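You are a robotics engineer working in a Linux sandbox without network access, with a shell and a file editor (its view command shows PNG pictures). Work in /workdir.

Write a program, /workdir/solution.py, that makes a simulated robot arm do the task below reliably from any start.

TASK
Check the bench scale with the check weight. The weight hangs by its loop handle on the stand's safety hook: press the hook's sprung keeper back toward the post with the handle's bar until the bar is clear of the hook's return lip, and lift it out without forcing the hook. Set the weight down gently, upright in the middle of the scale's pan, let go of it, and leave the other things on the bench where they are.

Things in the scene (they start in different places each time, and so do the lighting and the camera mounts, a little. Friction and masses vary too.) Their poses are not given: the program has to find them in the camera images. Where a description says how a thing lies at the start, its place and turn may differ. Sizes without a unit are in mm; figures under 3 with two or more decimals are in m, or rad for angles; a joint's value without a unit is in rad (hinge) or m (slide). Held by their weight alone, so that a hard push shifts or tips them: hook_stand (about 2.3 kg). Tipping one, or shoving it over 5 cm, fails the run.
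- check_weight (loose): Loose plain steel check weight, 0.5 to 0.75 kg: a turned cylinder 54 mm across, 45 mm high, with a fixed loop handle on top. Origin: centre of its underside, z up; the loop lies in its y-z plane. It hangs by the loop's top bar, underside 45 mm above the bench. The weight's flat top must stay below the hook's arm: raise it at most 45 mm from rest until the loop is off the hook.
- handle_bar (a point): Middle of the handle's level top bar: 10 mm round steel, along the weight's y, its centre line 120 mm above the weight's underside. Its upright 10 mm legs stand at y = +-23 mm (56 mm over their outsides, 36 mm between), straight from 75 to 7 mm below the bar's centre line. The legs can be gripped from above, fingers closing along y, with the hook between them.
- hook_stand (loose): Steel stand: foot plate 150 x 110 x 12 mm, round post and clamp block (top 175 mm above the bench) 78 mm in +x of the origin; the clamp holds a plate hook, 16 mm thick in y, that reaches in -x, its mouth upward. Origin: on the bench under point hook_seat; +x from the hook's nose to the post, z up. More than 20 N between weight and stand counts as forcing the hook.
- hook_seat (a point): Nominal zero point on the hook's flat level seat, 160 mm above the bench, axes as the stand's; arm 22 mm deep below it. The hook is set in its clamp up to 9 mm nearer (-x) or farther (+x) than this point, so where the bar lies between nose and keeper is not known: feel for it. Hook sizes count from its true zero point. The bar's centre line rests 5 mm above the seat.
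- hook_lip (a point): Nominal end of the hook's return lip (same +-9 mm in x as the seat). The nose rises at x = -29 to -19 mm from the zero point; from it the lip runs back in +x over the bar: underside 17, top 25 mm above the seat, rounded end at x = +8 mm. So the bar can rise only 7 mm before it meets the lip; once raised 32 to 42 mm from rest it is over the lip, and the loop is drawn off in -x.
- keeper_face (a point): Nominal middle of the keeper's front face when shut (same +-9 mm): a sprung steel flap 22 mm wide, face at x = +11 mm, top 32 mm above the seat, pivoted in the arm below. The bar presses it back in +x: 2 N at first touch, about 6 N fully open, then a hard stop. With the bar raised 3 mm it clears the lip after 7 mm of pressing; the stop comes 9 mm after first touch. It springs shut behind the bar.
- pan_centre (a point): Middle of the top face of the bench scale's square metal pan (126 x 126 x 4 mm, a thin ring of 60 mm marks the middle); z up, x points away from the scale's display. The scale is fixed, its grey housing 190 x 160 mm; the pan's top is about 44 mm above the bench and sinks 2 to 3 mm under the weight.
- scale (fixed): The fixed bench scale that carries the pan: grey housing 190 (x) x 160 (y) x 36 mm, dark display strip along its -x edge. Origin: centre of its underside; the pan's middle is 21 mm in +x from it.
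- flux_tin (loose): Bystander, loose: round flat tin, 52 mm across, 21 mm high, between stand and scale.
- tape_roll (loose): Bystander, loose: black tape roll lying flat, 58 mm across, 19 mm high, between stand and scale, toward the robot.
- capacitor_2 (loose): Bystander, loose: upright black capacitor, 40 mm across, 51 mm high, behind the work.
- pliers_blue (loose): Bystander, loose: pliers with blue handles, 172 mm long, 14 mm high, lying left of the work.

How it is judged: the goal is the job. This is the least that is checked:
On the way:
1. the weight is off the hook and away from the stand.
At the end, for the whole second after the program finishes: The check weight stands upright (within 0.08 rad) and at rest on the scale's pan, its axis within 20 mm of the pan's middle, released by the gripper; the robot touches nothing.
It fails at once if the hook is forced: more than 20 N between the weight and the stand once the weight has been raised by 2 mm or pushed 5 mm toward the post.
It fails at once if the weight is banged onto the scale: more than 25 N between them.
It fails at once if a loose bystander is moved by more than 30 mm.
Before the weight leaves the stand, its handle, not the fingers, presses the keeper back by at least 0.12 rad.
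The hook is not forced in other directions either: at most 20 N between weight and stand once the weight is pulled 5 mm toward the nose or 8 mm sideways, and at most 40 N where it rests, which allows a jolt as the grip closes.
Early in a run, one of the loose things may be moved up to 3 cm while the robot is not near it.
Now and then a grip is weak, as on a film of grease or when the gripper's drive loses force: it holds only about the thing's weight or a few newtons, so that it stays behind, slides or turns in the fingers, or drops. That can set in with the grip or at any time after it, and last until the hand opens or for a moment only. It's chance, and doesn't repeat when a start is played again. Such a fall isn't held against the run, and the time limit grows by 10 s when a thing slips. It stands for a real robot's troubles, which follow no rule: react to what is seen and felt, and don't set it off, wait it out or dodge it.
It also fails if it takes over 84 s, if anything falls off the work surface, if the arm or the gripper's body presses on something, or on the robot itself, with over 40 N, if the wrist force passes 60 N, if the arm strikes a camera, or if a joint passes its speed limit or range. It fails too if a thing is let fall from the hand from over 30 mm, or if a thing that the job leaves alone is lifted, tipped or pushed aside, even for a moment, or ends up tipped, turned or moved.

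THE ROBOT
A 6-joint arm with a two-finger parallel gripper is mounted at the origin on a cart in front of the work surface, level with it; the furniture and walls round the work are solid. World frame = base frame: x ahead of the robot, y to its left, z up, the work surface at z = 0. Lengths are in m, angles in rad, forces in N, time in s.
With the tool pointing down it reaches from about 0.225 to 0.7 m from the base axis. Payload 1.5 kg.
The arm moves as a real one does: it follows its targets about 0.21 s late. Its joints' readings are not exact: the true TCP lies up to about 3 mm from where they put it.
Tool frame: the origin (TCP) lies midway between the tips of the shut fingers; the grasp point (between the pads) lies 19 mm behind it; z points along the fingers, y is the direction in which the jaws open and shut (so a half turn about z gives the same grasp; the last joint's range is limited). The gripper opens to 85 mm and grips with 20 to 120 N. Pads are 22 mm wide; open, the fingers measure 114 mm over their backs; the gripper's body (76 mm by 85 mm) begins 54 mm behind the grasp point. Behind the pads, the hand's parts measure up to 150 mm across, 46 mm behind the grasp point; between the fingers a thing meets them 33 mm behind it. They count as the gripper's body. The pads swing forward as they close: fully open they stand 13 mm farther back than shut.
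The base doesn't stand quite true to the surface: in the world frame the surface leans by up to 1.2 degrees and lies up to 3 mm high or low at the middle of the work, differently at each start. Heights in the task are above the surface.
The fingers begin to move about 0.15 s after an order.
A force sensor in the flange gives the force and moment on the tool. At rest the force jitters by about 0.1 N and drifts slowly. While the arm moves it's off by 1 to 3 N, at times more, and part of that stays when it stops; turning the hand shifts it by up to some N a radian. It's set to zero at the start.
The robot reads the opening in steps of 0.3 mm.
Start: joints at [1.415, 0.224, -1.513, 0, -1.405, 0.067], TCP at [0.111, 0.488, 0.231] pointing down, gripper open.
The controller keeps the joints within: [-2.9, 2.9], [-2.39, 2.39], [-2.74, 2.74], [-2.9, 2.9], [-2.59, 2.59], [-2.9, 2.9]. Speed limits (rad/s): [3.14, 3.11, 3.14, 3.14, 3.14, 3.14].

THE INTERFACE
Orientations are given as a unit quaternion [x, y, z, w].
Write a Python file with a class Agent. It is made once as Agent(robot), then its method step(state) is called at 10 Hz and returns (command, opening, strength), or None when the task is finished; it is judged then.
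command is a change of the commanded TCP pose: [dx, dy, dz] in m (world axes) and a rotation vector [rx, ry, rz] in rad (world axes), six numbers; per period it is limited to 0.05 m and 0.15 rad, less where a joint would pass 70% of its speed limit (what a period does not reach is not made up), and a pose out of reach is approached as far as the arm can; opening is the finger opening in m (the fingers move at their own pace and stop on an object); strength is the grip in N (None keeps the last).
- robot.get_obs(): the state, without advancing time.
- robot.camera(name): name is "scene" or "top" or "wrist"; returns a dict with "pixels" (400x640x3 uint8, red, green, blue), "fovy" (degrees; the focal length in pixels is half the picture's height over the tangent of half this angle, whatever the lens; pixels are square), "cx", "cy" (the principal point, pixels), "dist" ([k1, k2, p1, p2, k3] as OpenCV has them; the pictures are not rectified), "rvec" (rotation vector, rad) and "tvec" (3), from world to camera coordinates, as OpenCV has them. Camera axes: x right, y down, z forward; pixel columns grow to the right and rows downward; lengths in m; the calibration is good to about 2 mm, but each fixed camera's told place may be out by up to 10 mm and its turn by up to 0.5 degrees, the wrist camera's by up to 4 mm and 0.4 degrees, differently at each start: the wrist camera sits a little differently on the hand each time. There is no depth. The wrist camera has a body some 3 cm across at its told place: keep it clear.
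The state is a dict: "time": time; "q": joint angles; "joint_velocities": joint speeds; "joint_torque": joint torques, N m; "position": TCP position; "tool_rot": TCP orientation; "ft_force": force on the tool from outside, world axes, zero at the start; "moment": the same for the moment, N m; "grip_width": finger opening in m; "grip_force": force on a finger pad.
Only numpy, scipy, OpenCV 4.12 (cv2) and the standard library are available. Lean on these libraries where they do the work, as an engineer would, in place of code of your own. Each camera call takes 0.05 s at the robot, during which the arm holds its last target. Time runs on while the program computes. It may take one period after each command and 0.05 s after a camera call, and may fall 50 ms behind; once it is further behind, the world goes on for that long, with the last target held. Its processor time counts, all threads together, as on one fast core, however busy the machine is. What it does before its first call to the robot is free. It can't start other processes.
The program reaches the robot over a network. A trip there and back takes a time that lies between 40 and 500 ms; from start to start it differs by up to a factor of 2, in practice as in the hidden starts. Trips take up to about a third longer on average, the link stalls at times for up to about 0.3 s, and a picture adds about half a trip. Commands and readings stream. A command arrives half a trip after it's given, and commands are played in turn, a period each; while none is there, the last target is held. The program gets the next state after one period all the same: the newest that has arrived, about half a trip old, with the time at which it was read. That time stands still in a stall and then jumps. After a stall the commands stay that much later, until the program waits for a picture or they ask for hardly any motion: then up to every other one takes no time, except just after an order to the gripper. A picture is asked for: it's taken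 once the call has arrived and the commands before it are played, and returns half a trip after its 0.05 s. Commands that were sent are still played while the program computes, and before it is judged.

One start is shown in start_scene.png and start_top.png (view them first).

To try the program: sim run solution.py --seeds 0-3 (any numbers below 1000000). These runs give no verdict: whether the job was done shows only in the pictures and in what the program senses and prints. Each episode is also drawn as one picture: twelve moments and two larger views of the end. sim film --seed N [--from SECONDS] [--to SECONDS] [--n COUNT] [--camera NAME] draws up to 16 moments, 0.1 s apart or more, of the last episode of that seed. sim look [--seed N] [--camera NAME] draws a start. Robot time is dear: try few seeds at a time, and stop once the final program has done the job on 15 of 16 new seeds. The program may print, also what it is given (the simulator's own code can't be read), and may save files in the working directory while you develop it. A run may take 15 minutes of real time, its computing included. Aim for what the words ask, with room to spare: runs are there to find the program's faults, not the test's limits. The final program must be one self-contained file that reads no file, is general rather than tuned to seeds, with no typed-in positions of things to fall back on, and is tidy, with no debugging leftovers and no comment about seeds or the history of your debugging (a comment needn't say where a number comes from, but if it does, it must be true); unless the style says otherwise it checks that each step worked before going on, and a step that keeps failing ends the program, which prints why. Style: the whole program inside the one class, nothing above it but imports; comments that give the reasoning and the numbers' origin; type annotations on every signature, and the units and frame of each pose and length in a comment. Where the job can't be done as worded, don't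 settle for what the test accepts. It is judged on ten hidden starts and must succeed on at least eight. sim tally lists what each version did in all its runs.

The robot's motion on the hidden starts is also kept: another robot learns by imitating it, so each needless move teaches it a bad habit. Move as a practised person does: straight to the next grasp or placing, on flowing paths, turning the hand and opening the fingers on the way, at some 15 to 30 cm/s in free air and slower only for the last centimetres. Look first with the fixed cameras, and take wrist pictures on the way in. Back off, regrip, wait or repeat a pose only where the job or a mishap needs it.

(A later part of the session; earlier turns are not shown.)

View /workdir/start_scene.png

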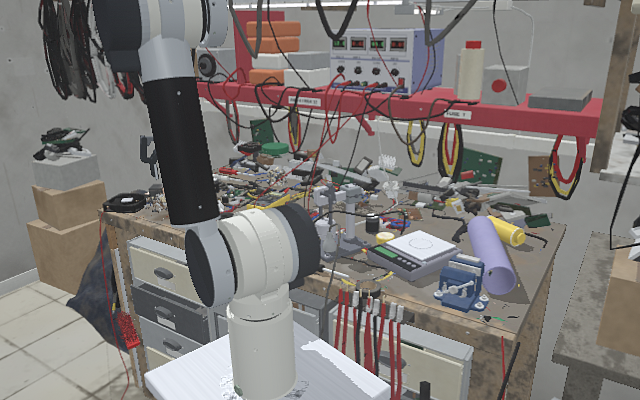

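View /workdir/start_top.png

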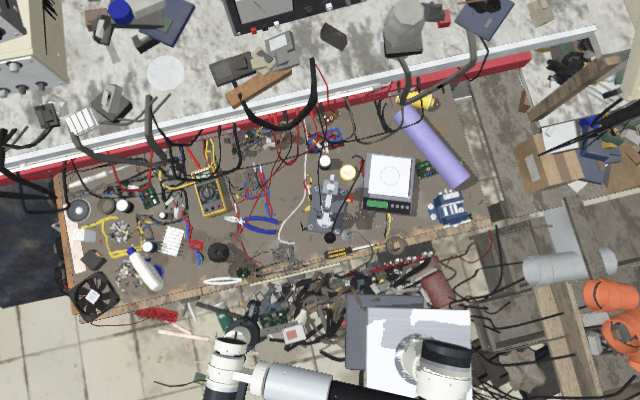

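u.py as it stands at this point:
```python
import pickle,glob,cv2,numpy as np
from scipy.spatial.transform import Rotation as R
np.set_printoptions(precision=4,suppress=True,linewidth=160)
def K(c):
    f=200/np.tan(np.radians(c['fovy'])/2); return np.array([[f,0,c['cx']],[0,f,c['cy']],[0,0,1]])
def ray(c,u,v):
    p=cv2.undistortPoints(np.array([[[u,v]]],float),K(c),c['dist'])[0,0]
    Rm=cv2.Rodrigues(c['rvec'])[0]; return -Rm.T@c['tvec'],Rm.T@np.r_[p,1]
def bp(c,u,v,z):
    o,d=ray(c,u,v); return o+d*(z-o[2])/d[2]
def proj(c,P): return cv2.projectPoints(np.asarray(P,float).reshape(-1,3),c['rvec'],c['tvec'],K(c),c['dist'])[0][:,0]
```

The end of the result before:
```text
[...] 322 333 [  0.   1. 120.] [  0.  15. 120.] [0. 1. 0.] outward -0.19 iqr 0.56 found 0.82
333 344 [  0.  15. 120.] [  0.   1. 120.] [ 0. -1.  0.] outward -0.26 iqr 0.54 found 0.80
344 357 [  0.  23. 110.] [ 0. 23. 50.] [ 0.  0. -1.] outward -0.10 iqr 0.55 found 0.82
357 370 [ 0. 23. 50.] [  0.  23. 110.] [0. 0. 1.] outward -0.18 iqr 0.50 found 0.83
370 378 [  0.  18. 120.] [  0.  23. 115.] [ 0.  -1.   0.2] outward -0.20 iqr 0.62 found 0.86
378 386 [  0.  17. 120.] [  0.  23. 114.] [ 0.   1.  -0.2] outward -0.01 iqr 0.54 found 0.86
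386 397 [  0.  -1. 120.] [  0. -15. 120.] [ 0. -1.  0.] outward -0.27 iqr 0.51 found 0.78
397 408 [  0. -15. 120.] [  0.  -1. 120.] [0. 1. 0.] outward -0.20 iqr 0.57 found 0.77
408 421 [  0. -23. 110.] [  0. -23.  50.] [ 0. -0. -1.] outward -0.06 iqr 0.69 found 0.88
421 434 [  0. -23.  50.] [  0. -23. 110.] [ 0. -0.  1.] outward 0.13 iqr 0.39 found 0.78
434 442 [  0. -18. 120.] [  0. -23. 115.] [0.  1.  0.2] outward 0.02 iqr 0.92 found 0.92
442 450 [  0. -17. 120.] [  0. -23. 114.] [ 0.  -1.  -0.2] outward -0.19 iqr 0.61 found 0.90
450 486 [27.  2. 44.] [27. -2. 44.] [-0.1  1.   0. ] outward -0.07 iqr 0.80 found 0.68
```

```bash
cd /workdir; cat > solution.py <<'E'
from __future__ import annotations

from dataclasses import dataclass, field
from typing import Any, Callable, Generator, Sequence

import cv2
import numpy as np
from scipy.interpolate import BSpline
from scipy.optimize import least_squares
from scipy.spatial.transform import Rotation


class Agent:
    """Takes the check weight off its safety hook and stands it on the scale's pan.

    Things are found by fitting edge models to the pictures: roughly in the top camera, then
    finely in the wrist camera on the way in. The job itself is a generator that yields one
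    command a period.

    Poses are in the world frame, in m and rad, unless a comment says otherwise. Shapes are
    typed in mm in their own frame; sizes that the task doesn't give were measured in wrist
    pictures. An edge model has one row a sample: point (3, m), tangent (3), the radius by which
    the edge is rounded (m) and its kind. Seen from the camera, the inside lies to the left of
    the tangent.

    A "layout" describes the stand and what hangs on it: the stand's origin (0:3, world) and its
    roll, pitch and yaw (3:6); the hook's setting in its clamp (6); the bar's middle in the
    stand's x and y (7:9) and its height above rest (9); the loop's turn against the stand (10).
    """

    Command = tuple[np.ndarray, float, float]
    Steps = Generator[Command, None, Any]
    Pose = tuple[np.ndarray, np.ndarray]  # origin (m) and rotation matrix, world frame
    Box = tuple[np.ndarray, np.ndarray, Sequence[float], Sequence[float]]  # pose, corners (mm)

    class Mishap(Exception):
        """A step didn't work, and the job has to be taken up again from a fresh look."""

    class Defeat(Exception):
        """The job can't go on."""

    @dataclass
    class View:
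        """An undistorted picture with its camera's pose."""

        tone: np.ndarray  # per pixel: log brightness and log blue-to-red ratio
        focal: float  # pixels
        centre: np.ndarray  # principal point, pixels
        rot: np.ndarray  # world axes to camera axes
        eye: np.ndarray  # camera's place, m, world
        hand: Agent.Pose | None = None  # the TCP's pose when a wrist picture was taken
        fields: dict[float, list[np.ndarray]] = field(default_factory=dict)

    # Edge kinds: any contrast, lighter inside, or bluer inside (steel on the brown bench).
    ANY, LIGHTER, BLUER = 0, 1, 2

    PERIOD = 0.1  # s
    ATTEMPTS = 5
    UP = np.array([0.0, 0.0, 1.0])

    OPEN, READY = 0.085, 0.074  # m; READY leaves 9 mm beside each leg
    SHUT = 0.044  # m; squeezes the 56 mm loop, but can't clamp the hook if the loop slips out
    EMPTY = 0.048  # m; the gripped loop reads 52 to 56 mm
    SOFT, FIRM = 30.0, 70.0  # N
    # The hand leans back by LEAN (rad): its camera then looks straight down on the hook.
    LEAN = 0.25
    # The bar lies DEPTH (m) behind the TCP along the fingers. The hand meets things 52 mm behind
    # the TCP and the hook stands up to 27 mm over the bar, which leaves 3 mm.
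    DEPTH = 0.022

    BAR_REST = 0.165  # m, bar above the bench while it lies on the seat
    BAR_HEIGHT = 0.120  # m, bar above the weight's underside
    PAN_HEIGHT = 0.044  # m above the bench
    TOUCH = 0.006  # m, the bar's x from the hook's zero point when it meets the keeper
    CLEAR = 0.037  # m, middle of the 32 to 42 mm rise at which the loop is drawn off
    # The bar's way round the lip, as x from the hook's zero point and rise from rest (m). The
    # lip's end is a 4 mm round, which the 5 mm bar touches within 9 mm of (4, 16) mm; the way
    # keeps 11 mm from there. Rising while pressing lengthens the lever on the keeper and so
    # lowers the force: the stand was seen to slide at 4.5 N, before the keeper's stop.
    ROUND_THE_LIP = np.array(
        [[7, 4.3], [10, 6], [12.3, 8.3], [14, 11.5], [15.3, 16], [15.5, 19]]) / 1000

    # How far each entry of a layout is expected to differ from its first guess (m or rad).
    SPREAD = np.array([0.01, 0.01, 0.005, 0.012, 0.012, 0.05, 0.005, 0.005, 0.003, 1e-4, 0.05])

    def __init__(self, robot: Any) -> None:
        self.robot = robot
        self.history: list[dict] = []  # every state so far, the newest last
        self.position = np.zeros(3)  # commanded TCP position, m, world
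        self.rotation = Rotation.identity()  # commanded TCP orientation, world
        self.opening, self.strength = self.OPEN, self.SOFT  # m, N
        self.holding = False
        self.layout = np.zeros(11)
        self.pan: Agent.Pose = (np.zeros(3), np.eye(3))  # middle of the pan's top
        self.mount: Agent.Pose = (np.zeros(3), np.eye(3))  # told wrist camera, tool frame
        self.mount_error = np.zeros(3)  # true minus told wrist camera place, m, tool frame
        self.last_held = np.zeros(3)  # where the TCP last had the weight, m, world
        self._build_models()
        self.job = self._job()

    def step(self, state: dict) -> Command | None:
        if not self.history:
            self.position = np.array(state["position"], float)
            self.rotation = Rotation.from_quat(state["tool_rot"])
        self.history.append(state)
        try:
            return next(self.job, None)
        except self.Defeat as reason:
            print(f"Giving up: {reason}.")
            return None

    # ------------------------------------------------------------------ the job

    def _job(self) -> Steps:
        self._look_from_top()
        self._calibrate_wrist()
        yield from self._sight_stand()
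        loose: Agent.Pose | None = None  # the weight's pose when it is off the hook
        for _ in range(self.ATTEMPTS):
            try:
                if loose is None:
                    way = yield from self._take_off_hook()
                else:
                    way = yield from self._pick_up(loose)
                yield from self._carry(way)
                yield from self._set_down()
                yield from self._check_result()
                print("The weight stands in the middle of the pan.")
                return
            except self.Mishap as mishap:
                print(f"{self.state['time']:.1f} s: {mishap}; looking for the weight again.")
                loose = yield from self._recover()
        raise self.Defeat(f"the weight wasn't on the pan after {self.ATTEMPTS} attempts")

    def _sight_stand(self) -> Steps:
        """Flies in to just above the loop, with a picture from the front and one from above."""
        # Leads hang from the shelf; if they spoil the pictures, another side is tried.
        for aside in (0.0, -0.05, 0.05):  # m, stand frame
            origin, axes = self._frames(self.layout)[0]
            yield from self._move([origin + axes @ [-0.045, aside, 0.25]],
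                                  self._hand(self.layout[5], 0.5), 0.3)
            front = self._wrist_view()
            if not (self._fit_stand([front], search=True) and self._fit_hanging([front])):
                self._look_from_top()
                continue
            if (yield from self._hover_at_hook(front)):
                return
        raise self.Defeat("the stand and its weight can't be made out in the wrist pictures")

    def _hover_at_hook(self, front: View, lifted: bool = False) -> Steps:
        """Moves over the loop and refines the layout; returns whether both pictures agree."""
        bar = self._frames(self.layout)[2][0]
        hand = self._hand(self.layout[5] + self.layout[10], self.LEAN)
        yield from self._move([bar - hand.apply([0, 0, 0.045])], hand)
        views = [front, self._wrist_view()]
        return self._fit_stand(views) and self._fit_hanging(views, lifted)

    def _grip(self, loop: Pose, hand: Rotation) -> Steps:
        """Goes down over the loop and shuts on its legs; returns the empty hand's force (N)."""
        self.opening = self.READY
        yield from self._move([loop[0] + hand.apply([0, 0, self.DEPTH])], hand, 0.1)
        yield from self._hold(1)
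        # The pads swing forward as they squeeze and so press the weight down. A soft grip keeps
        # that small; the full grip comes with the lift.
        self.opening, self.strength = self.SHUT, self.SOFT
        yield from self._hold(30, lambda: self.state["grip_width"] < 0.058)
        if not self.EMPTY < self.state["grip_width"] < 0.058:
            raise self.Mishap("the fingers didn't shut on the loop")
        self.strength, self.holding = self.FIRM, True
        untouched = [s["ft_force"] for s in self.history if s["grip_width"] > 0.064]
        return np.median(untouched[-3:], axis=0)

    def _take_off_hook(self) -> Steps:
        """Grips the loop and works it past the lip; returns the way on from there."""
        layout = self.layout
        _, (_, axes), loop = self._frames(layout)
        tare = yield from self._grip(loop, self._hand(layout[5] + layout[10], self.LEAN))
        start = np.array([layout[7] - layout[6], layout[9]])  # bar: x from zero point, rise
        # The TCP's place for a bar centred on the zero point. The hand has to rise by 1 mm
        # before the weight follows, since the grip has pressed it down.
        zero = self.position + axes @ [-start[0], -layout[8], 0.001 - start[1]]
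        square = self._hand(layout[5], self.LEAN)
        yield from self._move([zero + axes @ [start[0], 0, start[1] + 0.004]], square)
        # Nothing may move along the hook while the bar is still pressed onto it.
        if not (yield from self._hold(15, lambda: (self._force() - tare)[2] < 2.0)):
            raise self.Mishap("the bar didn't come off its seat")
        if start[1] < 0.010:
            yield from self._press_keeper(zero, axes, tare)
        here = (self.position - zero) @ axes
        # 75 mm back, the fingers and the weight's body are well clear of the nose at -29 mm.
        return [(zero + axes @ [here[0], 0, self.CLEAR], 0.05),
                (zero + axes @ [-0.025, 0, self.CLEAR], 0.10),
                (zero + axes @ [-0.085, 0, self.CLEAR], 0.15)]

    def _press_keeper(self, zero: np.ndarray, axes: np.ndarray, tare: np.ndarray) -> Steps:
        """Presses the keeper back with the bar and feels the way round the lip's end.

        zero is the TCP's place (m, world) for a bar at rest on the hook's zero point, axes are
        the stand's and tare is the empty hand's force (N, world).
        """
        start = ((self.position - zero) @ axes)[::2]
        corners = np.vstack([start, self.ROUND_THE_LIP[self.ROUND_THE_LIP[:, 0] > start[0]]])
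        marks = np.r_[0, np.cumsum(np.linalg.norm(np.diff(corners, axis=0), axis=1))]
        along = np.linspace(0, marks[-1], 200)
        way = np.c_[np.interp(along, marks, corners[:, 0]), np.interp(along, marks, corners[:, 1])]
        done, extra, felt = 0.0, 0.0, False  # m along the way; m added in x by feel
        trail = [self.position]
        trouble = "the bar didn't get past the lip"
        for _ in range(100):
            bar = ((self.state["position"] - zero) @ axes)[::2] - [extra, 0]
            reached = along[np.linalg.norm(way - bar, axis=1).argmin()]
            push, _, pull = (tare - self._force(2)) @ axes  # N that the hand puts on the weight
            felt |= push > 1.5 and bar[0] > self.TOUCH - 0.004  # the keeper starts at 2 N
            if felt and done >= along[-1]:
                return
            if extra > 0.012 or push > 12 or pull > 20:
                break
            if max(s["grip_force"] for s in self.history[-6:]) < 10:
                trouble = "the grip has lost its force"
                break
            # The keeper is farther than it looked, or the bar has met the lip (the weight alone
            # pulls with 7.4 N at most): stop rising and go on toward the post.
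            if (not felt and bar[0] > self.TOUCH + 0.002) or pull > 12:
                extra += 0.0005
            else:
                # Readings come late, so the target may lead the arm by only a few mm. At the
                # arm's stiffness of about 3 N/mm that bounds the force of any contact.
                lead = 0.005 + np.clip(self.TOUCH - bar[0], 0, 0.004)
                done = max(done, min(done + 0.002, reached + lead, along[-1]))
            x, rise = (np.interp(done, along, c) for c in way.T)
            trail.append(zero + axes @ [x + extra, 0, rise])
            yield from self._order(trail[-1], self.rotation)
        # The weight is hung back the way it came, rather than let fall.
        for position in trail[::-2]:
            yield from self._order(position, self.rotation)
        yield from self._move([trail[0] - 0.004 * self.UP])
        raise self.Mishap(trouble)

    def _carry(self, way: list[tuple[np.ndarray, float]]) -> Steps:
        """Follows the way (points in m, world, with speeds in m/s) and goes on to the pan."""
        origin, axes = self._frames(self.layout)[0]
        goal = self._tcp_over_pan(0.025)
        start, end = ((p - origin) @ axes for p in (way[-1][0], goal))
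        # The fingers are level with the hook, so they go round its nose and 110 mm to its side.
        side = np.sign(end[1])
        if side * start[1] < 0.09:
            if start[0] > -0.07:
                way.append((origin + axes @ [-0.11, start[1], start[2]], 0.2))
            way.append((origin + axes @ [min(start[0], -0.085), side * 0.11, start[2]], 0.25))
        way += [(np.r_[(way[-1][0][:2] + 3 * goal[:2]) / 4, way[-1][0][2]], 0.25), (goal, 0.2)]
        points, speeds = zip(*way)
        yield from self._move(points, None, speeds)

    def _set_down(self) -> Steps:
        """Looks at the pan and the held weight, lowers until the pan takes the load, lets go."""
        view = self._wrist_view()
        held = self._fit_held(view)
        if not self._fit_pan(view, held):
            raise self.Defeat("the pan can't be made out under the weight")
        # Should the weight have turned in the fingers, the hand turns to bring it upright.
        right = Rotation.align_vectors([self.pan[1][:, 2]], [held[1][:, 2]])[0]
        if right.magnitude() < 0.06:
            right = Rotation.identity()
        reach = right.apply(view.hand[0] - held[0] + self.BAR_HEIGHT * held[1][:, 2])
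        touch = self.pan[0] + reach  # the TCP's place when the underside meets the pan
        yield from self._move([touch + 0.012 * self.UP, touch + 0.004 * self.UP],
                              right * self.rotation, [0.1, 0.05])
        hanging = float(np.median([s["ft_force"][2] for s in self.history[-8:]]))
        for _ in range(60):
            gap = self.state["position"][2] - touch[2]
            borne = self._force(2)[2] - hanging
            # The lightest weight is 4.9 N. Above the pan, less than 7 N may be the sensor's error.
            if borne > (3.0 if gap < 0.002 else 7.0):
                break
            if gap < -0.015:
                raise self.Mishap("the pan didn't take the weight")
            # The pan gives about 2.5 N/mm, so a 4 mm lead stays far below the 25 N limit.
            height = np.clip(self.state["position"][2] - 0.004,
                             self.position[2] - 0.001, self.position[2])
            yield from self._order(np.r_[self.position[:2], height], self.rotation)
        else:
            raise self.Mishap("the arm stuck above the pan")
        yield from self._let_go()

    def _let_go(self) -> Steps:
        self.holding, self.opening = False, self.OPEN
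        if not (yield from self._hold(30, lambda: self.state["grip_width"] > 0.062)):
            raise self.Defeat("the fingers don't open")

    def _check_result(self) -> Steps:
        """Lifts the hand clear and checks in a picture that the weight stands as it should."""
        expected = self._held_pose((self.position, self.rotation.as_matrix()))
        yield from self._move([self.position - self.rotation.apply([0, 0, 0.07])])
        view = self._wrist_view()
        loop, share = self._fit_loose([view], self._search_near(view, expected, 0.02), 0.03)
        foot = loop[0] - self.BAR_HEIGHT * loop[1][:, 2]
        if share < 0.3 or np.linalg.norm((foot - self.pan[0])[:2]) > 0.012:
            raise self.Mishap("the weight isn't in the middle of the pan")

    def _recover(self) -> Steps:
        raise self.Defeat("no recovery")
        yield

    # ------------------------------------------------------------------ motion

    @property
    def state(self) -> dict:
        return self.history[-1]

    def _force(self, count: int = 3) -> np.ndarray:
        """The force on the tool (N, world), averaged over the last readings."""
        return np.mean([s["ft_force"] for s in self.history[-count:]], axis=0)

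    @staticmethod
    def _hand(yaw: float, lean: float) -> Rotation:
        """Fingers down, camera toward the heading yaw, wrist leaning away from it (rad)."""
        return Rotation.from_euler("xyz", [np.pi, -lean, yaw])

    def _held_pose(self, hand: Pose) -> Pose:
        """The pose of a properly gripped loop for this pose of the TCP."""
        position, rot = hand
        yaw = np.arctan2(rot[0, 1], -rot[1, 1])
        return position - self.DEPTH * rot[:, 2], Rotation.from_euler("z", yaw).as_matrix()

    def _tcp_over_pan(self, gap: float) -> np.ndarray:
        """The TCP's place (m, world) that holds the weight's underside gap (m) over the pan."""
        bar = self.pan[0] + (gap + self.BAR_HEIGHT) * self.UP
        return bar + self.rotation.apply([0, 0, self.DEPTH])

    def _order(self, position: np.ndarray, rotation: Rotation) -> Steps:
        """Commands a TCP pose for one period, and checks that a held weight is still there."""
        change = np.r_[position - self.position, (rotation * self.rotation.inv()).as_rotvec()]
        self.position, self.rotation = np.array(position, float), rotation
        yield change, self.opening, self.strength
        if self.holding:
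            if self.state["grip_width"] < self.EMPTY:
                raise self.Mishap("the weight slipped out of the fingers")
            self.last_held = self.state["position"]

    def _hold(self, periods: int, until: Callable[[], bool] = lambda: False) -> Steps:
        """Keeps the pose until the condition is met; returns whether it was."""
        for _ in range(periods):
            if until():
                return True
            yield from self._order(self.position, self.rotation)
        return until()

    def _move(self, points: Sequence[np.ndarray], rotation: Rotation | None = None,
              speeds: float | Sequence[float] = 0.25) -> Steps:
        """Moves the TCP to the last point (m, world), rounding the corners at the others.

        speeds are the limits (m/s) near each point. The hand turns on the way.
        """
        first = self.rotation
        turn = np.zeros(3) if rotation is None else (rotation * first.inv()).as_rotvec()
        limits = np.broadcast_to(speeds, len(points))
        controls = np.c_[np.vstack([self.position, *points]), np.r_[limits[0], limits]]
        degree = min(2, len(points))
        knots = np.r_[[0] * degree, np.linspace(0, 1, len(controls) - degree + 1), [1] * degree]
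        share = np.linspace(0, 1, 400)
        curve = BSpline(knots, controls, degree)(share)
        # A radian counts as 0.25 m, which keeps the turning under 0.15 rad a period.
        steps = np.hypot(np.linalg.norm(np.diff(curve[:, :3], axis=0), axis=1),
                         0.25 * np.linalg.norm(turn) * share[1]) + 1e-9
        # Squared speeds under an acceleration limit of 0.6 m/s^2, from rest to rest.
        gain = 2 * 0.6 * np.r_[0, np.cumsum(steps)]
        square = np.r_[0, curve[1:-1, 3] ** 2, 0]
        square = np.minimum.accumulate(square - gain) + gain
        square = np.minimum.accumulate((square + gain)[::-1])[::-1] - gain
        speed = np.sqrt(np.maximum(square, 0))
        times = np.r_[0, np.cumsum(2 * steps / (speed[1:] + speed[:-1]))]
        for now in np.linspace(0, times[-1], int(times[-1] / self.PERIOD) + 2)[1:]:
            position = np.array([np.interp(now, times, c) for c in curve[:, :3].T])
            turned = Rotation.from_rotvec(turn * np.interp(now, times, share))
            yield from self._order(position, turned * first)

    # ------------------------------------------------------------------ finding things

    def _look_from_top(self) -> None:
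        """Finds the stand and the pan anywhere in reach, to 2 cm or so, in the top camera."""
        view = self._view(self.robot.camera("top"))
        places = self._grid(np.arange(0.15, 0.78, 0.006), np.arange(-0.6, 0.78, 0.006), [0.0])
        radius = np.linalg.norm(places, axis=1)
        places = places[(radius > 0.25) & (radius < 0.78)]
        middle = places.mean(axis=0)
        yaws = np.arange(-0.75, 0.76, 0.125)  # both things face the robot's side of the bench
        nudges = self._grid(*[np.arange(-0.006, 0.007, 0.0015)] * 2, [0.0])
        found = []
        for name, edges, height in (("stand", self.stand_rough, 0.0),
                                    ("scale", self.scale, self.PAN_HEIGHT)):
            lift = height * self.UP
            scores = np.array([self._scores(view, edges[::2], self._level(middle + lift, yaw),
                                            places - middle, 0.8) for yaw in yaws])
            # The coarse grid underrates a match that falls between its nodes, so the best few
            # are polished before they are compared.
            tries = []
            for best in np.argsort(scores.max(axis=0))[-12:]:
                for yaw in yaws[scores[:, best].argmax()] + np.array([-0.045, 0, 0.045]):
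                    fine = self._scores(view, edges, self._level(places[best] + lift, yaw),
                                        nudges, 0.6)
                    tries.append((fine.max(), places[best] + lift + nudges[fine.argmax()], yaw))
            score, origin, yaw = max(tries, key=lambda t: t[0])
            if score < 0.25:
                raise self.Defeat(f"the {name} isn't to be seen in the top camera")
            found.append((origin, yaw))
        self.layout = np.r_[found[0][0], 0, 0, found[0][1], np.zeros(5)]
        self.pan = self._level(*found[1])

    def _calibrate_wrist(self) -> None:
        """Finds where the wrist camera really sits, from the pads of the open hand at rest."""
        view = self._view(self.robot.camera("wrist"))
        tool = self.rotation.as_matrix()
        view.eye, view.rot = (view.eye - self.position) @ tool, view.rot @ tool
        self.mount = (view.eye, view.rot.T)
        shifts = self._grid(*[np.arange(-0.006, 0.0061, 0.00075)] * 3)
        scores = self._scores(view, self.pads, (np.zeros(3), np.eye(3)), shifts, 1.0)
        fit, share = self._fit([view], lambda x: self._placed(self.pads, self._level(x[:3], x[3])),
                               np.r_[shifts[scores.argmax()], 0], np.full(4, 0.003), (3, 1.5))
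        if share.mean() > 0.5:  # otherwise the told place, good to 4 mm, has to do
            self.mount_error = -fit[:3]

    def _fit_stand(self, views: list[View], search: bool = False) -> bool:
        """Refines the stand's pose in the layout; returns whether it fits every picture."""
        layout = self.layout.copy()
        if search:  # the top camera errs by up to 2 cm, and the stand may have been moved by 3
            shifts = self._grid(*[np.arange(-0.055, 0.056, 0.002)] * 2, [0.0])
            yaws = layout[5] + np.arange(-0.2, 0.21, 0.04)
            scores = np.array([self._scores(views[0], self.stand_rough,
                                            self._level(layout[:3], yaw), shifts, 1.5)
                               for yaw in yaws])
            turn, shift = np.unravel_index(scores.argmax(), scores.shape)
            layout[:6] = np.r_[layout[:3] + shifts[shift], 0, 0, yaws[turn]]
        edges = np.vstack([self.stand, self.hook_sides])
        layout[:6], share = self._fit(
            views, lambda x: self._placed(edges, self._frames(np.r_[x, layout[6:]])[0]),
            layout[:6], self.SPREAD[:6], (5, 3, 1.5), self._solids(layout))
        good = share.max() > 0.45 and share.min() > 0.25
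        if good:
            self.layout = layout
        return good

    def _fit_hanging(self, views: list[View], lifted: bool = False) -> bool:
        """Finds the hook's setting and the loop on it; returns whether the loop is there.

        After a slip the bar may have come to lie on the lip: lifted allows for that.
        """
        layout = self.layout.copy()
        layout[6:] = 0
        axes = self._frames(layout)[0][1]

        def slide(edges: np.ndarray, part: int, shifts: np.ndarray) -> np.ndarray:
            pose = self._frames(layout)[part]
            hiding = self._solids(layout)
            return shifts[sum(
                self._scores(view, edges[self._unhidden(view, self._placed(edges, pose), hiding)],
                             pose, shifts @ axes.T, 1.0) for view in views).argmax()]

        layout[6] = slide(self.hook_ends, 1, self._grid(np.arange(-11, 11.1, 0.5), [0], [0]) / 1000)[0]
        places = self._grid(np.arange(-14, 7, 0.75), np.arange(-10, 11), [0])  # mm, hook frame
        if lifted:
            places = np.vstack([places, self._grid(np.arange(-28, 8), np.arange(-10, 11), [25]),
                                self._grid(np.arange(8, 17), np.arange(-10, 11), np.arange(13, 26, 2))])
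        layout[7:10] = slide(self.weight, 2, places / 1000 + [layout[6], 0, 0])
        spread = self.SPREAD.copy()
        if layout[9] > 0:
            spread[9] = 0.002
        parts = (self.stand, np.vstack([self.hook_sides, self.hook_ends]), self.weight)
        layout, _ = self._fit(
            views, lambda x: np.vstack([self._placed(*p) for p in zip(parts, self._frames(x))]),
            layout, spread, (3, 1.5), self._solids(layout))
        loop = self._placed(self.weight, self._frames(layout)[2])
        good = max(self._support(view, loop, self._solids(layout)) for view in views) > 0.35
        if good:
            self.layout = layout
        return good

    def _fit_held(self, view: View) -> Pose:
        """The loop's pose in a picture of it between the fingers."""
        expected = self._held_pose(view.hand)
        loop, share = self._fit_loose([view], self._search_near(view, expected, 0.01), 0.05)
        return loop if share > 0.35 else expected

    def _fit_pan(self, view: View, held: Pose) -> bool:
        """Refines the pan's pose; returns whether it fits the picture."""
        hiding = self._weight_solids(held) + [(*view.hand, (-15, -75, -70), (15, -26, 0)),
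                                              (*view.hand, (-15, 26, -70), (15, 75, 0))]
        edges = self.scale[self._unhidden(view, self._placed(self.scale, self.pan), hiding)]
        shifts = self._grid(*[np.arange(-0.03, 0.031, 0.0015)] * 2, np.arange(-0.012, 0.013, 0.004))
        yaws = np.arctan2(self.pan[1][1, 0], self.pan[1][0, 0]) + np.arange(-0.09, 0.1, 0.03)
        scores = np.array([self._scores(view, edges, self._level(self.pan[0], yaw), shifts, 1.5)
                           for yaw in yaws])
        turn, shift = np.unravel_index(scores.argmax(), scores.shape)
        # The pan leans as the bench does, and that is known from the stand.
        lean = Rotation.align_vectors([self._frames(self.layout)[0][1][:, 2]], [self.UP])[0]

        def pose(x: np.ndarray) -> Agent.Pose:
            return x[:3], (lean * Rotation.from_euler("z", x[3])).as_matrix()

        fit, share = self._fit([view], lambda x: self._placed(self.scale, pose(x)),
                               np.r_[self.pan[0] + shifts[shift], yaws[turn]],
                               np.array([0.01, 0.01, 0.005, 0.05]), (4, 2), hiding)
        if share[0] > 0.3:
            self.pan = pose(fit)
        return share[0] > 0.3

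    def _search_near(self, view: View, loop: Pose, reach: float) -> Pose:
        """The best match for the weight within reach (m) of a pose, swung about its bar or not."""
        shifts = self._grid(*[np.linspace(-reach, reach, 15)] * 2, [-0.008, -0.004, 0, 0.004])
        swings = [loop[1] @ Rotation.from_euler("y", angle).as_matrix()
                  for angle in np.arange(-0.24, 0.25, 0.04)]
        seen = self._unhidden(view, self._placed(self.weight, loop), self._weight_solids(loop))
        scores = np.array([self._scores(view, self.weight[seen], (loop[0], rot), shifts, 1.5)
                           for rot in swings])
        swing, shift = np.unravel_index(scores.argmax(), scores.shape)
        return loop[0] + shifts[shift], swings[swing]

    def _fit_loose(self, views: list[View], loop: Pose, tilt: float) -> tuple[Pose, float]:
        """Refines the loop's pose, trusting its turn to tilt (rad); also gives the share matched."""

        def pose(x: np.ndarray) -> Agent.Pose:
            return loop[0] + x[:3], loop[1] @ Rotation.from_rotvec(x[3:]).as_matrix()

        fit, share = self._fit(views, lambda x: self._placed(self.weight, pose(x)), np.zeros(6),
                               np.r_[[0.003] * 3, tilt, tilt, 0.1], (4, 2.5, 1.5),
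                               self._weight_solids(loop))
        return pose(fit), float(share.mean())

    # ------------------------------------------------------------------ shapes

    def _build_models(self) -> None:
        line, ring, outline = self._line, self._ring, self._rectangle
        plain, lighter = self.ANY, self.LIGHTER

        # Stand frame: foot plate with four washers, clamp block, the post's end and two bolts.
        corners = [(x, y, 13.5) for x in (-28, 98) for y in (-43, 43)]
        post = ring((78, 0, 175.5), 11.5, lighter, 24)
        main = np.vstack([outline(-40, 110, 55, 12, self.BLUER, 2.5, 5),
                          *[ring(c, 7.7, lighter, 8) for c in corners],
                          outline(58, 98, 22, 175, plain, 3, 3), post[np.abs(post[:, 1]) > 0.005]])
        self.stand = np.vstack([main, *[ring(c, -4.5, lighter, 8) for c in corners],
                                *[ring((x, 0, 178), -4.4, lighter, 8) for x in (65, 91)]])

        # Hook frame (origin on the bench under its zero point): the sides of arm and lip; then
        # nose, lip end, tail and keeper, which tell how far the hook is set in its clamp.
        self.hook_sides = np.vstack([
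            line((24, -8, 160), (58, -8, 160), lighter), line((58, 8, 160), (24, 8, 160), lighter),
            line((-26, -8, 185), (5, -8, 185), plain), line((5, 8, 185), (-26, 8, 185), plain)])
        self.hook_ends = np.vstack([
            line((-25, 8, 181), (-25, -8, 181), plain, 4, 1.5),
            line((4, -8, 181), (4, 8, 181), lighter, 4, 2),
            line((121, -8, 160), (121, 8, 160), plain, 0, 2),
            line((16.5, 10, 192), (16.5, -10, 192), plain, 0, 4)])
        self.stand_rough = np.vstack([main, self.hook_sides])

        # Loop frame (the weight's axes, origin in the middle of the bar). A round rod has an
        # outline on either side, so each is listed in both directions.
        bend = [(0, 16 + 7 * np.sin(a), 7 * np.cos(a) - 7) for a in np.linspace(0, np.pi / 2, 5)]
        rods = [((0, 0, 0), bend[0], 4.8, 1.5), (bend[-1], (0, 23, -72), 5, 5)]
        rods += [(a, b, 5, 1.5) for a, b in zip(bend, bend[1:])]
        half = np.vstack([line(*ends, plain, radius, step)
                          for a, b, radius, step in rods for ends in ((a, b), (b, a))])
        self.weight = np.vstack([half, half * [1, -1, 1, 1, -1, 1, 1, 1],
                                 ring((0, 0, -76.5), 27, plain, 36)])

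        # Pan frame (origin in the middle of its top): pan, ring mark and housing.
        self.scale = np.vstack([outline(-63, 63, 63, 0, lighter, 0, 6),
                                ring((0, 0, 0), 30, plain, 24),
                                outline(-116, 74, 80, -8, plain, 2, 12)])

        # Tool frame: the light strip on the side of each fully open pad.
        strips = []
        for low, high in ((44.6, 50), (-50, -44.6)):
            strips += [line((11, high, -51), (11, high, -17), lighter, 0, 1.5),
                       line((11, high, -17), (11, low, -17), plain, 0, 0.7),
                       line((11, low, -17), (11, low, -51), lighter, 0, 1.5)]
        self.pads = np.vstack(strips)

    @staticmethod
    def _line(start: Sequence[float], end: Sequence[float], kind: int, radius: float = 0.0,
              step: float = 3.0) -> np.ndarray:
        """Samples of a straight edge; all lengths in mm."""
        span = np.subtract(end, start)
        length = np.linalg.norm(span)
        count = max(1, round(length / step))
        points = np.add(start, np.outer((np.arange(count) + 0.5) / count, span))
        return np.c_[points / 1000, np.tile([*span / length, radius / 1000, kind], (count, 1))]

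    def _rectangle(self, near: float, far: float, half_width: float, height: float, kind: int,
                   radius: float, step: float) -> np.ndarray:
        """Samples of the rounded top edges of a block; all lengths in mm."""
        near, far, y, z = near + radius, far - radius, half_width - radius, height - radius
        corners = [(near, -y, z), (far, -y, z), (far, y, z), (near, y, z)]
        return np.vstack([self._line(corners[i - 1], corners[i], kind, radius, step)
                          for i in range(4)])

    @staticmethod
    def _ring(centre: Sequence[float], radius: float, kind: int, count: int) -> np.ndarray:
        """Samples of a level circle (mm); a negative radius makes its outside the inside."""
        angle = (np.arange(count) + 0.5) * 2 * np.pi / count
        zero = np.zeros(count)
        points = np.add(centre, abs(radius) * np.c_[np.cos(angle), np.sin(angle), zero])
        tangents = np.sign(radius) * np.c_[-np.sin(angle), np.cos(angle), zero]
        return np.c_[points / 1000, tangents, zero, zero + kind]

    def _frames(self, layout: np.ndarray) -> tuple[Pose, Pose, Pose]:
        """The poses of the stand, the hook and the loop (which hangs plumb) for a layout."""
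        origin, axes = layout[:3], Rotation.from_euler("xyz", layout[3:6]).as_matrix()
        bar = origin + axes @ (layout[7:10] + self.BAR_REST * self.UP)
        return ((origin, axes), (origin + layout[6] * axes[:, 0], axes),
                self._level(bar, layout[5] + layout[10]))

    def _stand_solids(self, layout: np.ndarray) -> list[Box]:
        """Boxes just inside the clamp, post, arm, lip, nose and keeper."""
        stand, hook, _ = self._frames(layout)
        return [(*stand, (59, -21, 137), (97, 21, 173)), (*stand, (68, -10, 14), (88, 10, 137)),
                (*hook, (-28, -7.5, 139), (120, 7.5, 159)), (*hook, (-28, -7.5, 177), (7, 7.5, 184)),
                (*hook, (-28, -7.5, 159), (-19, 7.5, 177)), (*hook, (11, -11, 140), (16, 11, 189))]

    @staticmethod
    def _weight_solids(loop: Pose) -> list[Box]:
        """Boxes just inside the weight's body and bar."""
        body = [(*loop, (-x, -y, -119), (x, y, -78)) for x, y in ((24, 10), (18, 18), (10, 24))]
        return body + [(*loop, (-3.3, -24, -3.3), (3.3, 24, 3.3))]

    def _solids(self, layout: np.ndarray) -> list[Box]:
        return self._stand_solids(layout) + self._weight_solids(self._frames(layout)[2])

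    @staticmethod
    def _level(origin: np.ndarray, yaw: float) -> Pose:
        cos, sin = np.cos(yaw), np.sin(yaw)
        return origin, np.array([[cos, -sin, 0], [sin, cos, 0], [0, 0, 1]])

    @staticmethod
    def _placed(edges: np.ndarray, pose: Pose) -> np.ndarray:
        origin, rot = pose
        return np.hstack([edges[:, :3] @ rot.T + origin, edges[:, 3:6] @ rot.T, edges[:, 6:]])

    @staticmethod
    def _grid(*axes: Sequence[float]) -> np.ndarray:
        return np.stack(np.meshgrid(*axes), axis=-1).reshape(-1, len(axes))

    # ------------------------------------------------------------------ edge matching

    def _view(self, shot: dict) -> View:
        focal = shot["pixels"].shape[0] / 2 / np.tan(np.radians(shot["fovy"]) / 2)
        matrix = np.array([[focal, 0, shot["cx"]], [0, focal, shot["cy"]], [0, 0, 1]])
        pixels = cv2.undistort(shot["pixels"], matrix, np.asarray(shot["dist"], float))
        # Logarithms give an edge the same strength in light and shadow; the 50 calms the noise.
        log = np.log(pixels.astype(np.float32) + 50)
        tone = np.dstack([log.mean(axis=2), 2 * (log[..., 2] - log[..., 0])])
        rot = cv2.Rodrigues(np.asarray(shot["rvec"], float))[0]
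        return self.View(tone, focal, matrix[:2, 2], rot, -rot.T @ np.ravel(shot["tvec"]))

    def _wrist_view(self) -> View:
        """Takes a wrist picture. Its told pose gives the TCP's, even while the arm still moves."""
        view = self._view(self.robot.camera("wrist"))
        tool = view.rot.T @ self.mount[1].T
        view.hand = (view.eye - tool @ self.mount[0], tool)
        view.eye = view.eye + tool @ self.mount_error
        return view

    @staticmethod
    def _project(view: View, points: np.ndarray) -> np.ndarray:
        local = (points - view.eye) @ view.rot.T
        return view.focal * local[:, :2] / local[:, 2:] + view.centre

    @staticmethod
    def _contour(view: View, edges: np.ndarray) -> np.ndarray:
        """The points (m, world) at which the camera sees the outline of rounded edges."""
        outward = np.cross(edges[:, 3:6], view.eye - edges[:, :3])
        outward /= np.linalg.norm(outward, axis=1, keepdims=True) + 1e-12
        return edges[:, :3] + outward * edges[:, 6:7]

    def _pixels(self, view: View, edges: np.ndarray) -> tuple[np.ndarray, np.ndarray]:
        """Each sample's place in the picture (pixels) and its inward normal there."""
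        points = self._contour(view, edges)
        pixels = self._project(view, points)
        along = self._project(view, points + 1e-4 * edges[:, 3:6]) - pixels
        along /= np.linalg.norm(along, axis=1, keepdims=True) + 1e-12
        return pixels, np.c_[along[:, 1], -along[:, 0]]

    def _unhidden(self, view: View, edges: np.ndarray, boxes: Sequence[Box]) -> np.ndarray:
        """Which samples have no box between them and the camera."""
        points = self._contour(view, edges)
        seen = np.ones(len(points), bool)
        for origin, rot, *corners in boxes:
            start, ray = (points - origin) @ rot, (view.eye - points) @ rot + 1e-12
            a, b = ((np.array(corner) / 1000 - start) / ray for corner in corners)
            enter, leave = np.minimum(a, b).max(axis=1), np.maximum(a, b).min(axis=1)
            seen &= (leave < enter) | (leave < 0.02)
        return seen

    @staticmethod
    def _fields(view: View, blur: float) -> list[np.ndarray]:
        """Edge directions for each kind of edge, of unit length wherever there is contrast."""
        if blur not in view.fields:
            soft = cv2.GaussianBlur(view.tone, (0, 0), 0.7)
            gx, gy = (cv2.Sobel(soft, -1, *order, scale=1 / 8) for order in ((1, 0), (0, 1)))
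            power, floor = gx * gx + gy * gy, 0.025 ** 2
            # With the angle doubled, dark-to-light and light-to-dark count alike.
            doubled = [c[..., 0] + c[..., 1] for c in (gx * gx - gy * gy, 2 * gx * gy)]
            fields = [cv2.merge(doubled) / (power[..., :1] + power[..., 1:] + floor)]
            fields += [cv2.merge([gx[..., c], gy[..., c]]) / np.sqrt(power[..., c:c + 1] + floor)
                       for c in (0, 1)]
            view.fields[blur] = [cv2.GaussianBlur(f, (0, 0), blur) for f in fields]
        return view.fields[blur]

    def _scores(self, view: View, edges: np.ndarray, pose: Pose, shifts: np.ndarray,
                blur: float) -> np.ndarray:
        """How well the model at pose, moved by each shift (m, world), lies on edges: -1 to 1."""
        edges = self._placed(edges, pose)
        _, normals = self._pixels(view, edges)
        local = ((self._contour(view, edges) - view.eye) @ view.rot.T).astype(np.float32)
        moves = (shifts @ view.rot.T).astype(np.float32)
        total = np.zeros(len(shifts))
        for kind, directions in enumerate(self._fields(view, blur)):
            own = edges[:, 7] == kind
            if not own.any():
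                continue
            zoom = np.float32(view.focal) / (moves[:, 2:] + local[own, 2])
            u, v = ((moves[:, i:i + 1] + local[own, i]) * zoom + np.float32(view.centre[i])
                    for i in (0, 1))
            nx, ny = normals[own].T
            wanted = np.c_[nx * nx - ny * ny, 2 * nx * ny] if kind == self.ANY else normals[own]
            seen = cv2.remap(directions, u, v, cv2.INTER_NEAREST).reshape(len(shifts), -1)
            total += seen @ wanted.astype(np.float32).ravel()
        return total / max(len(edges), 1)

    def _match(self, view: View, edges: np.ndarray, reach: float,
               boxes: Sequence[Box]) -> tuple[np.ndarray, np.ndarray]:
        """Looks for each sample's edge within reach (pixels) along its normal.

        Returns the distances (pixels; nan where there is none) and which samples are in sight.
        """
        pixels, normals = self._pixels(view, edges)
        offsets = np.arange(-reach - 1, reach + 1.01, 0.5)
        # Three scans, a pixel apart along the edge: axes are sample, scan, offset, channel.
        scans = np.array([-1.0, 0, 1])[:, None, None] * (normals[:, ::-1] * [1, -1])[:, None, None]
        places = pixels[:, None, None] + offsets[:, None] * normals[:, None, None] + scans
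        tone = cv2.remap(view.tone, places.reshape(len(edges), -1, 2).astype(np.float32), None,
                         cv2.INTER_LINEAR).reshape(places.shape)
        slope = (tone[:, :, 2:] - tone[:, :, :-2]).mean(axis=1)
        size = np.linalg.norm(slope, axis=2)
        askew = np.linalg.norm(tone[:, 2, 1:-1] - tone[:, 0, 1:-1], axis=2) > size
        rise = np.choose(edges[:, 7:].astype(int), [size, slope[..., 0], slope[..., 1]])
        before, middle, after = rise[:, :-2], rise[:, 1:-1], rise[:, 2:]
        peak = (middle >= before) & (middle > after) & (middle > 0.02) & ~askew[:, 1:-1]
        worth = peak * middle / (np.abs(middle) + 0.05) * np.exp(-(offsets[2:-2] / reach) ** 2)
        vertex = offsets[2:-2] + (before - after) / 4 / np.minimum(before - 2 * middle + after, -1e-9)
        best = np.arange(len(edges)), worth.argmax(axis=1)
        sighted = np.all((pixels > 4) & (pixels < np.array(view.tone.shape[1::-1]) - 5), axis=1)
        sighted &= self._unhidden(view, edges, boxes)
        return np.where(peak[best] & sighted, vertex[best], np.nan), sighted

    def _support(self, view: View, edges: np.ndarray, boxes: Sequence[Box]) -> float:
        """The share of the samples in sight that lie within a pixel of an edge."""
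        distances, sighted = self._match(view, edges, 2, boxes)
        return float(np.sum(np.abs(distances) < 1) / max(sighted.sum(), 30))

    def _fit(self, views: list[View], model: Callable[[np.ndarray], np.ndarray], start: np.ndarray,
             spread: np.ndarray, reaches: Sequence[float],
             boxes: Sequence[Box] = ()) -> tuple[np.ndarray, np.ndarray]:
        """Fits a model's parameters to the pictures; also returns its support in each.

        spread says how far each parameter may be expected to move from start. Edges are matched
        anew for each reach (pixels).
        """

        def errors(change: np.ndarray, matches: list[tuple]) -> np.ndarray:
            edges = model(start + change * spread)
            gaps = np.concatenate([
                np.sum((self._project(view, self._contour(view, edges[used])) - aims) * normals, 1)
                for view, used, aims, normals in matches])
            return np.r_[gaps, change]

        change = np.zeros(len(start))
        for reach in reaches:
            edges, matches = model(start + change * spread), []
            for view in views:
                distances, _ = self._match(view, edges, reach, boxes)
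                used = np.isfinite(distances)
                pixels, normals = self._pixels(view, edges[used])
                matches.append((view, used, pixels + distances[used, None] * normals, normals))
            # The Cauchy loss ignores matches that have caught on a lead or a shadow.
            change = least_squares(errors, change, args=(matches,), loss="cauchy", x_scale="jac",
                                   f_scale=max(0.6, reach / 3), max_nfev=6).x
        fit = start + change * spread
        return fit, np.array([self._support(view, model(fit), boxes) for view in views])
E
cat > devtail.py <<'E'


import pickle as _pk, time as _t
_Base = Agent
class _Rob:
    def __init__(s, r, out): s.r=r; s.out=out
    def camera(s, n):
        c=s.r.camera(n); s.out['shots'].append((n,c)); return c
class Agent(_Base):
    def __init__(s, robot):
        s.out={'shots':[],'log':[],'fits':[]}
        super().__init__(_Rob(robot,s.out))
    def _fit(s,views,model,start,*a,**k):
        x,sh=super()._fit(views,model,start,*a,**k)
        s.out['fits'].append((len(s.out['shots']),len(views),model(x),sh))
        if VERB: print('  fit',len(views),(x*1000).round(1).tolist(),sh.round(2))
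        else: s.sh=getattr(s,'sh',[])+[sh.round(2).tolist()]
        return x,sh
    def _press_keeper(s,zero,axes,tare):
        s.out.update(zero=zero,axes=axes,tare=tare,layout=s.layout.copy());i=len(s.history);t=s.state['time']
        yield from super()._press_keeper(zero,axes,tare)
        F=np.array([(tare-h['ft_force'])@axes for h in s.history[i:]]);G=np.array([(h['ft_force']-tare)[2] for h in s.history[i-15:i]])
        print('  press %.1f-%.1f s gap %.1f push %.1f pull %.1f down %.1f endx %.1f'%(t,s.state['time'],1000*(s.layout[6]+.006-s.layout[7]),F[:,0].max(),F[:,2].max(),G.max(),1000*(s.position-zero)@axes[:,0]))
    def _fit_loose(s,*a):
        p,sh=super()._fit_loose(*a);s.lastloop=p;return p,sh
    def step(s, st):
        try: c=super().step(st)
        except Exception:
            import traceback;print(traceback.format_exc());c=None
        g=s.job;names=[]
        while g is not None and hasattr(g,'gi_code'): names.append(g.gi_code.co_name);g=g.gi_yieldfrom
        s.out['log'].append(([n for n in names if n not in('_job','_order')],st,s.position.copy(),s.opening))
        if c is None:
            n='%05d'%(abs(s.out['shots'][0][1]['tvec'][0])*1e7%1e5)
            if hasattr(s,'lastloop'): print('  final foot-pan',((s.lastloop[0]-.12*s.lastloop[1][:,2]-s.pan[0])*1000).round(1),'tilt',s.lastloop[1][:2,2].round(3))
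            w=[round(h['time'],1) for h,l in zip(s.history,s.out['log']) if 0.048<h['grip_width']<.057 and h['grip_force']<20 and l[3]<.05]
            print('  id',n,'weak',w,getattr(s,'sh',''))
            s.out['pan']=s.pan
            _pk.dump(s.out,open(f'/workdir/d/run_{n}.pkl','wb'))
        return c
VERB=False
E
cat > mk.sh <<'E'
cat solution.py devtail.py $1 > dev.py
E
cat > pl.py <<'E'
from u import *
import sys
d=pickle.load(open(f'd/run_{sys.argv[1]}.pkl','rb'));t0,t1=map(float,sys.argv[2:4])
z=d.get('zero',np.zeros(3));ax=d.get('axes',np.eye(3));f0=d.get('tare',0)
for ph,s,p,w in d['log']:
    if t0<=s['time']<=t1: print('%.1f'%s['time'],'/'.join(x[1:7] for x in ph[-2:]),(1000*(p-z)@ax).round(1),(1000*(s['position']-z)@ax).round(1),((s['ft_force']-f0)@ax).round(1),'%.0f %.1f %.0f'%(w*1000,s['grip_width']*1000,s['grip_force']))
E
echo "VERB=True" > verb.py; sh mk.sh verb.py; sim run dev.py --seeds 0-3
```

```text
seed 0: ran (9.92 s, 0.54 s of it while the program computed)
  peaks (forces smoothed over 0.04 s; joint_speed as a share of its limit): {'wrist_N': 15.89, 'joint_speed': 0.32}
  printed:
      fit 1 [-2.2, 0.2, -1.3, -4.8] [0.9]
      fit 1 [346.6, 421.1, 3.8, 9.5, -14.1, -88.8] [0.91]
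      fit 1 [346.6, 421.1, 4.3, 9.6, -15.8, -88.4, 1.2, -1.8, -1.2, 0.0, -23.7] [0.82]
      fit 2 [346.6, 421.0, 2.9, 11.2, -7.7, -89.4] [0.87 0.86]
      fit 2 [346.5, 421.0, 3.8, 11.2, -8.9, -89.7, -0.1, -3.1, -0.9, 0.0, -14.6] [0.77 0.78]
    8.4 s: the bar didn't come off its seat; looking for the weight again.
    Giving up: no recovery.
      id 25147 weak [] 
seed 1: ran (17.17 s, 0.47 s of it while the program computed)
  peaks (forces smoothed over 0.04 s; joint_speed as a share of its limit): {'wrist_N': 13.6, 'joint_speed': 0.21}
  printed:
      fit 1 [-1.6, -3.9, -1.3, -2.2] [0.86]
      fit 1 [473.1, 463.4, -0.7, -2.6, 2.9, 278.0] [0.86]
      fit 1 [473.1, 463.4, -0.9, -2.7, 3.6, 277.9, -5.6, -2.1, 0.4, 0.0, 2.4] [0.8]
      fit 2 [473.0, 463.3, -1.5, -2.2, 9.2, 275.6] [0.79 0.78]
      fit 2 [473.0, 463.3, -1.4, -2.2, 8.8, 275.7, -6.3, -2.5, 0.4, -0.0, 20.7] [0.72 0.68]
      press 6.7-8.4 s gap 2.2 push 4.2 pull 6.8 down 13.9 endx 15.5
      fit 1 [0.5, 0.5, 0.9, -7.8, 7.5, 19.2] [0.66]
      fit 1 [541.9, 105.1, 41.6, 63.4] [0.7]
      fit 1 [-0.0, -0.6, -2.6, -2.0, 12.6, 19.1] [0.81]
    The weight stands in the middle of the pan.
      final foot-pan [-3.1 -0.6 -4.8] tilt [0.011 0.005]
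      id 92788 weak [] 
seed 2: ran (10.27 s, 0.5 s of it while the program computed)
  peaks (forces smoothed over 0.04 s; joint_speed as a share of its limit): {'wrist_N': 14.37, 'joint_speed': 0.16}
  printed:
      fit 1 [-3.1, -0.7, 0.4, 2.2] [0.89]
      fit 1 [561.8, 127.6, -3.3, 4.8, -16.5, -132.6] [0.94]
      fit 1 [561.8, 127.6, -3.3, 5.0, -16.3, -132.4, -0.9, -1.9, -0.8, 0.0, -37.2] [0.88]
      fit 2 [561.4, 127.8, -3.5, 5.2, -11.3, -132.8] [0.9  0.89]
      fit 2 [561.3, 127.9, -2.7, 5.3, -12.2, -132.7, -1.4, -2.7, -0.8, 0.0, -27.0] [0.83 0.8 ]
    8.8 s: the bar didn't come off its seat; looking for the weight again.
    Giving up: no recovery.
      id 66172 weak [7.0] 
seed 3: ran (9.83 s, 0.58 s of it while the program computed)
  peaks (forces smoothed over 0.04 s; joint_speed as a share of its limit): {'wrist_N': 13.18, 'joint_speed': 0.18}
  printed:
      fit 1 [0.3, -1.0, -2.2, -2.5] [0.84]
      fit 1 [512.4, 347.0, -3.3, 0.3, -31.3, 54.5] [0.82]
      fit 1 [512.4, 347.0, -3.1, 0.3, -32.6, 54.3, -4.4, -1.5, 0.1, -0.0, 11.8] [0.79]
      fit 2 [512.4, 346.9, -3.9, 1.0, -26.1, 54.9] [0.78 0.8 ]
      fit 2 [512.2, 346.8, -2.7, 1.3, -27.2, 55.2, -5.6, -2.4, 0.3, 0.0, 9.6] [0.72 0.72]
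    8.3 s: the bar didn't come off its seat; looking for the weight again.
    Giving up: no recovery.
      id 32618 weak [] 
seed 0 drawn, picture: /workdir/pics/film_19_0.png
seed 1 drawn, picture: /workdir/pics/film_19_1.png
seed 2 drawn, picture: /workdir/pics/film_19_2.png
seed 3 drawn, picture: /workdir/pics/film_19_3.png
4 run
```

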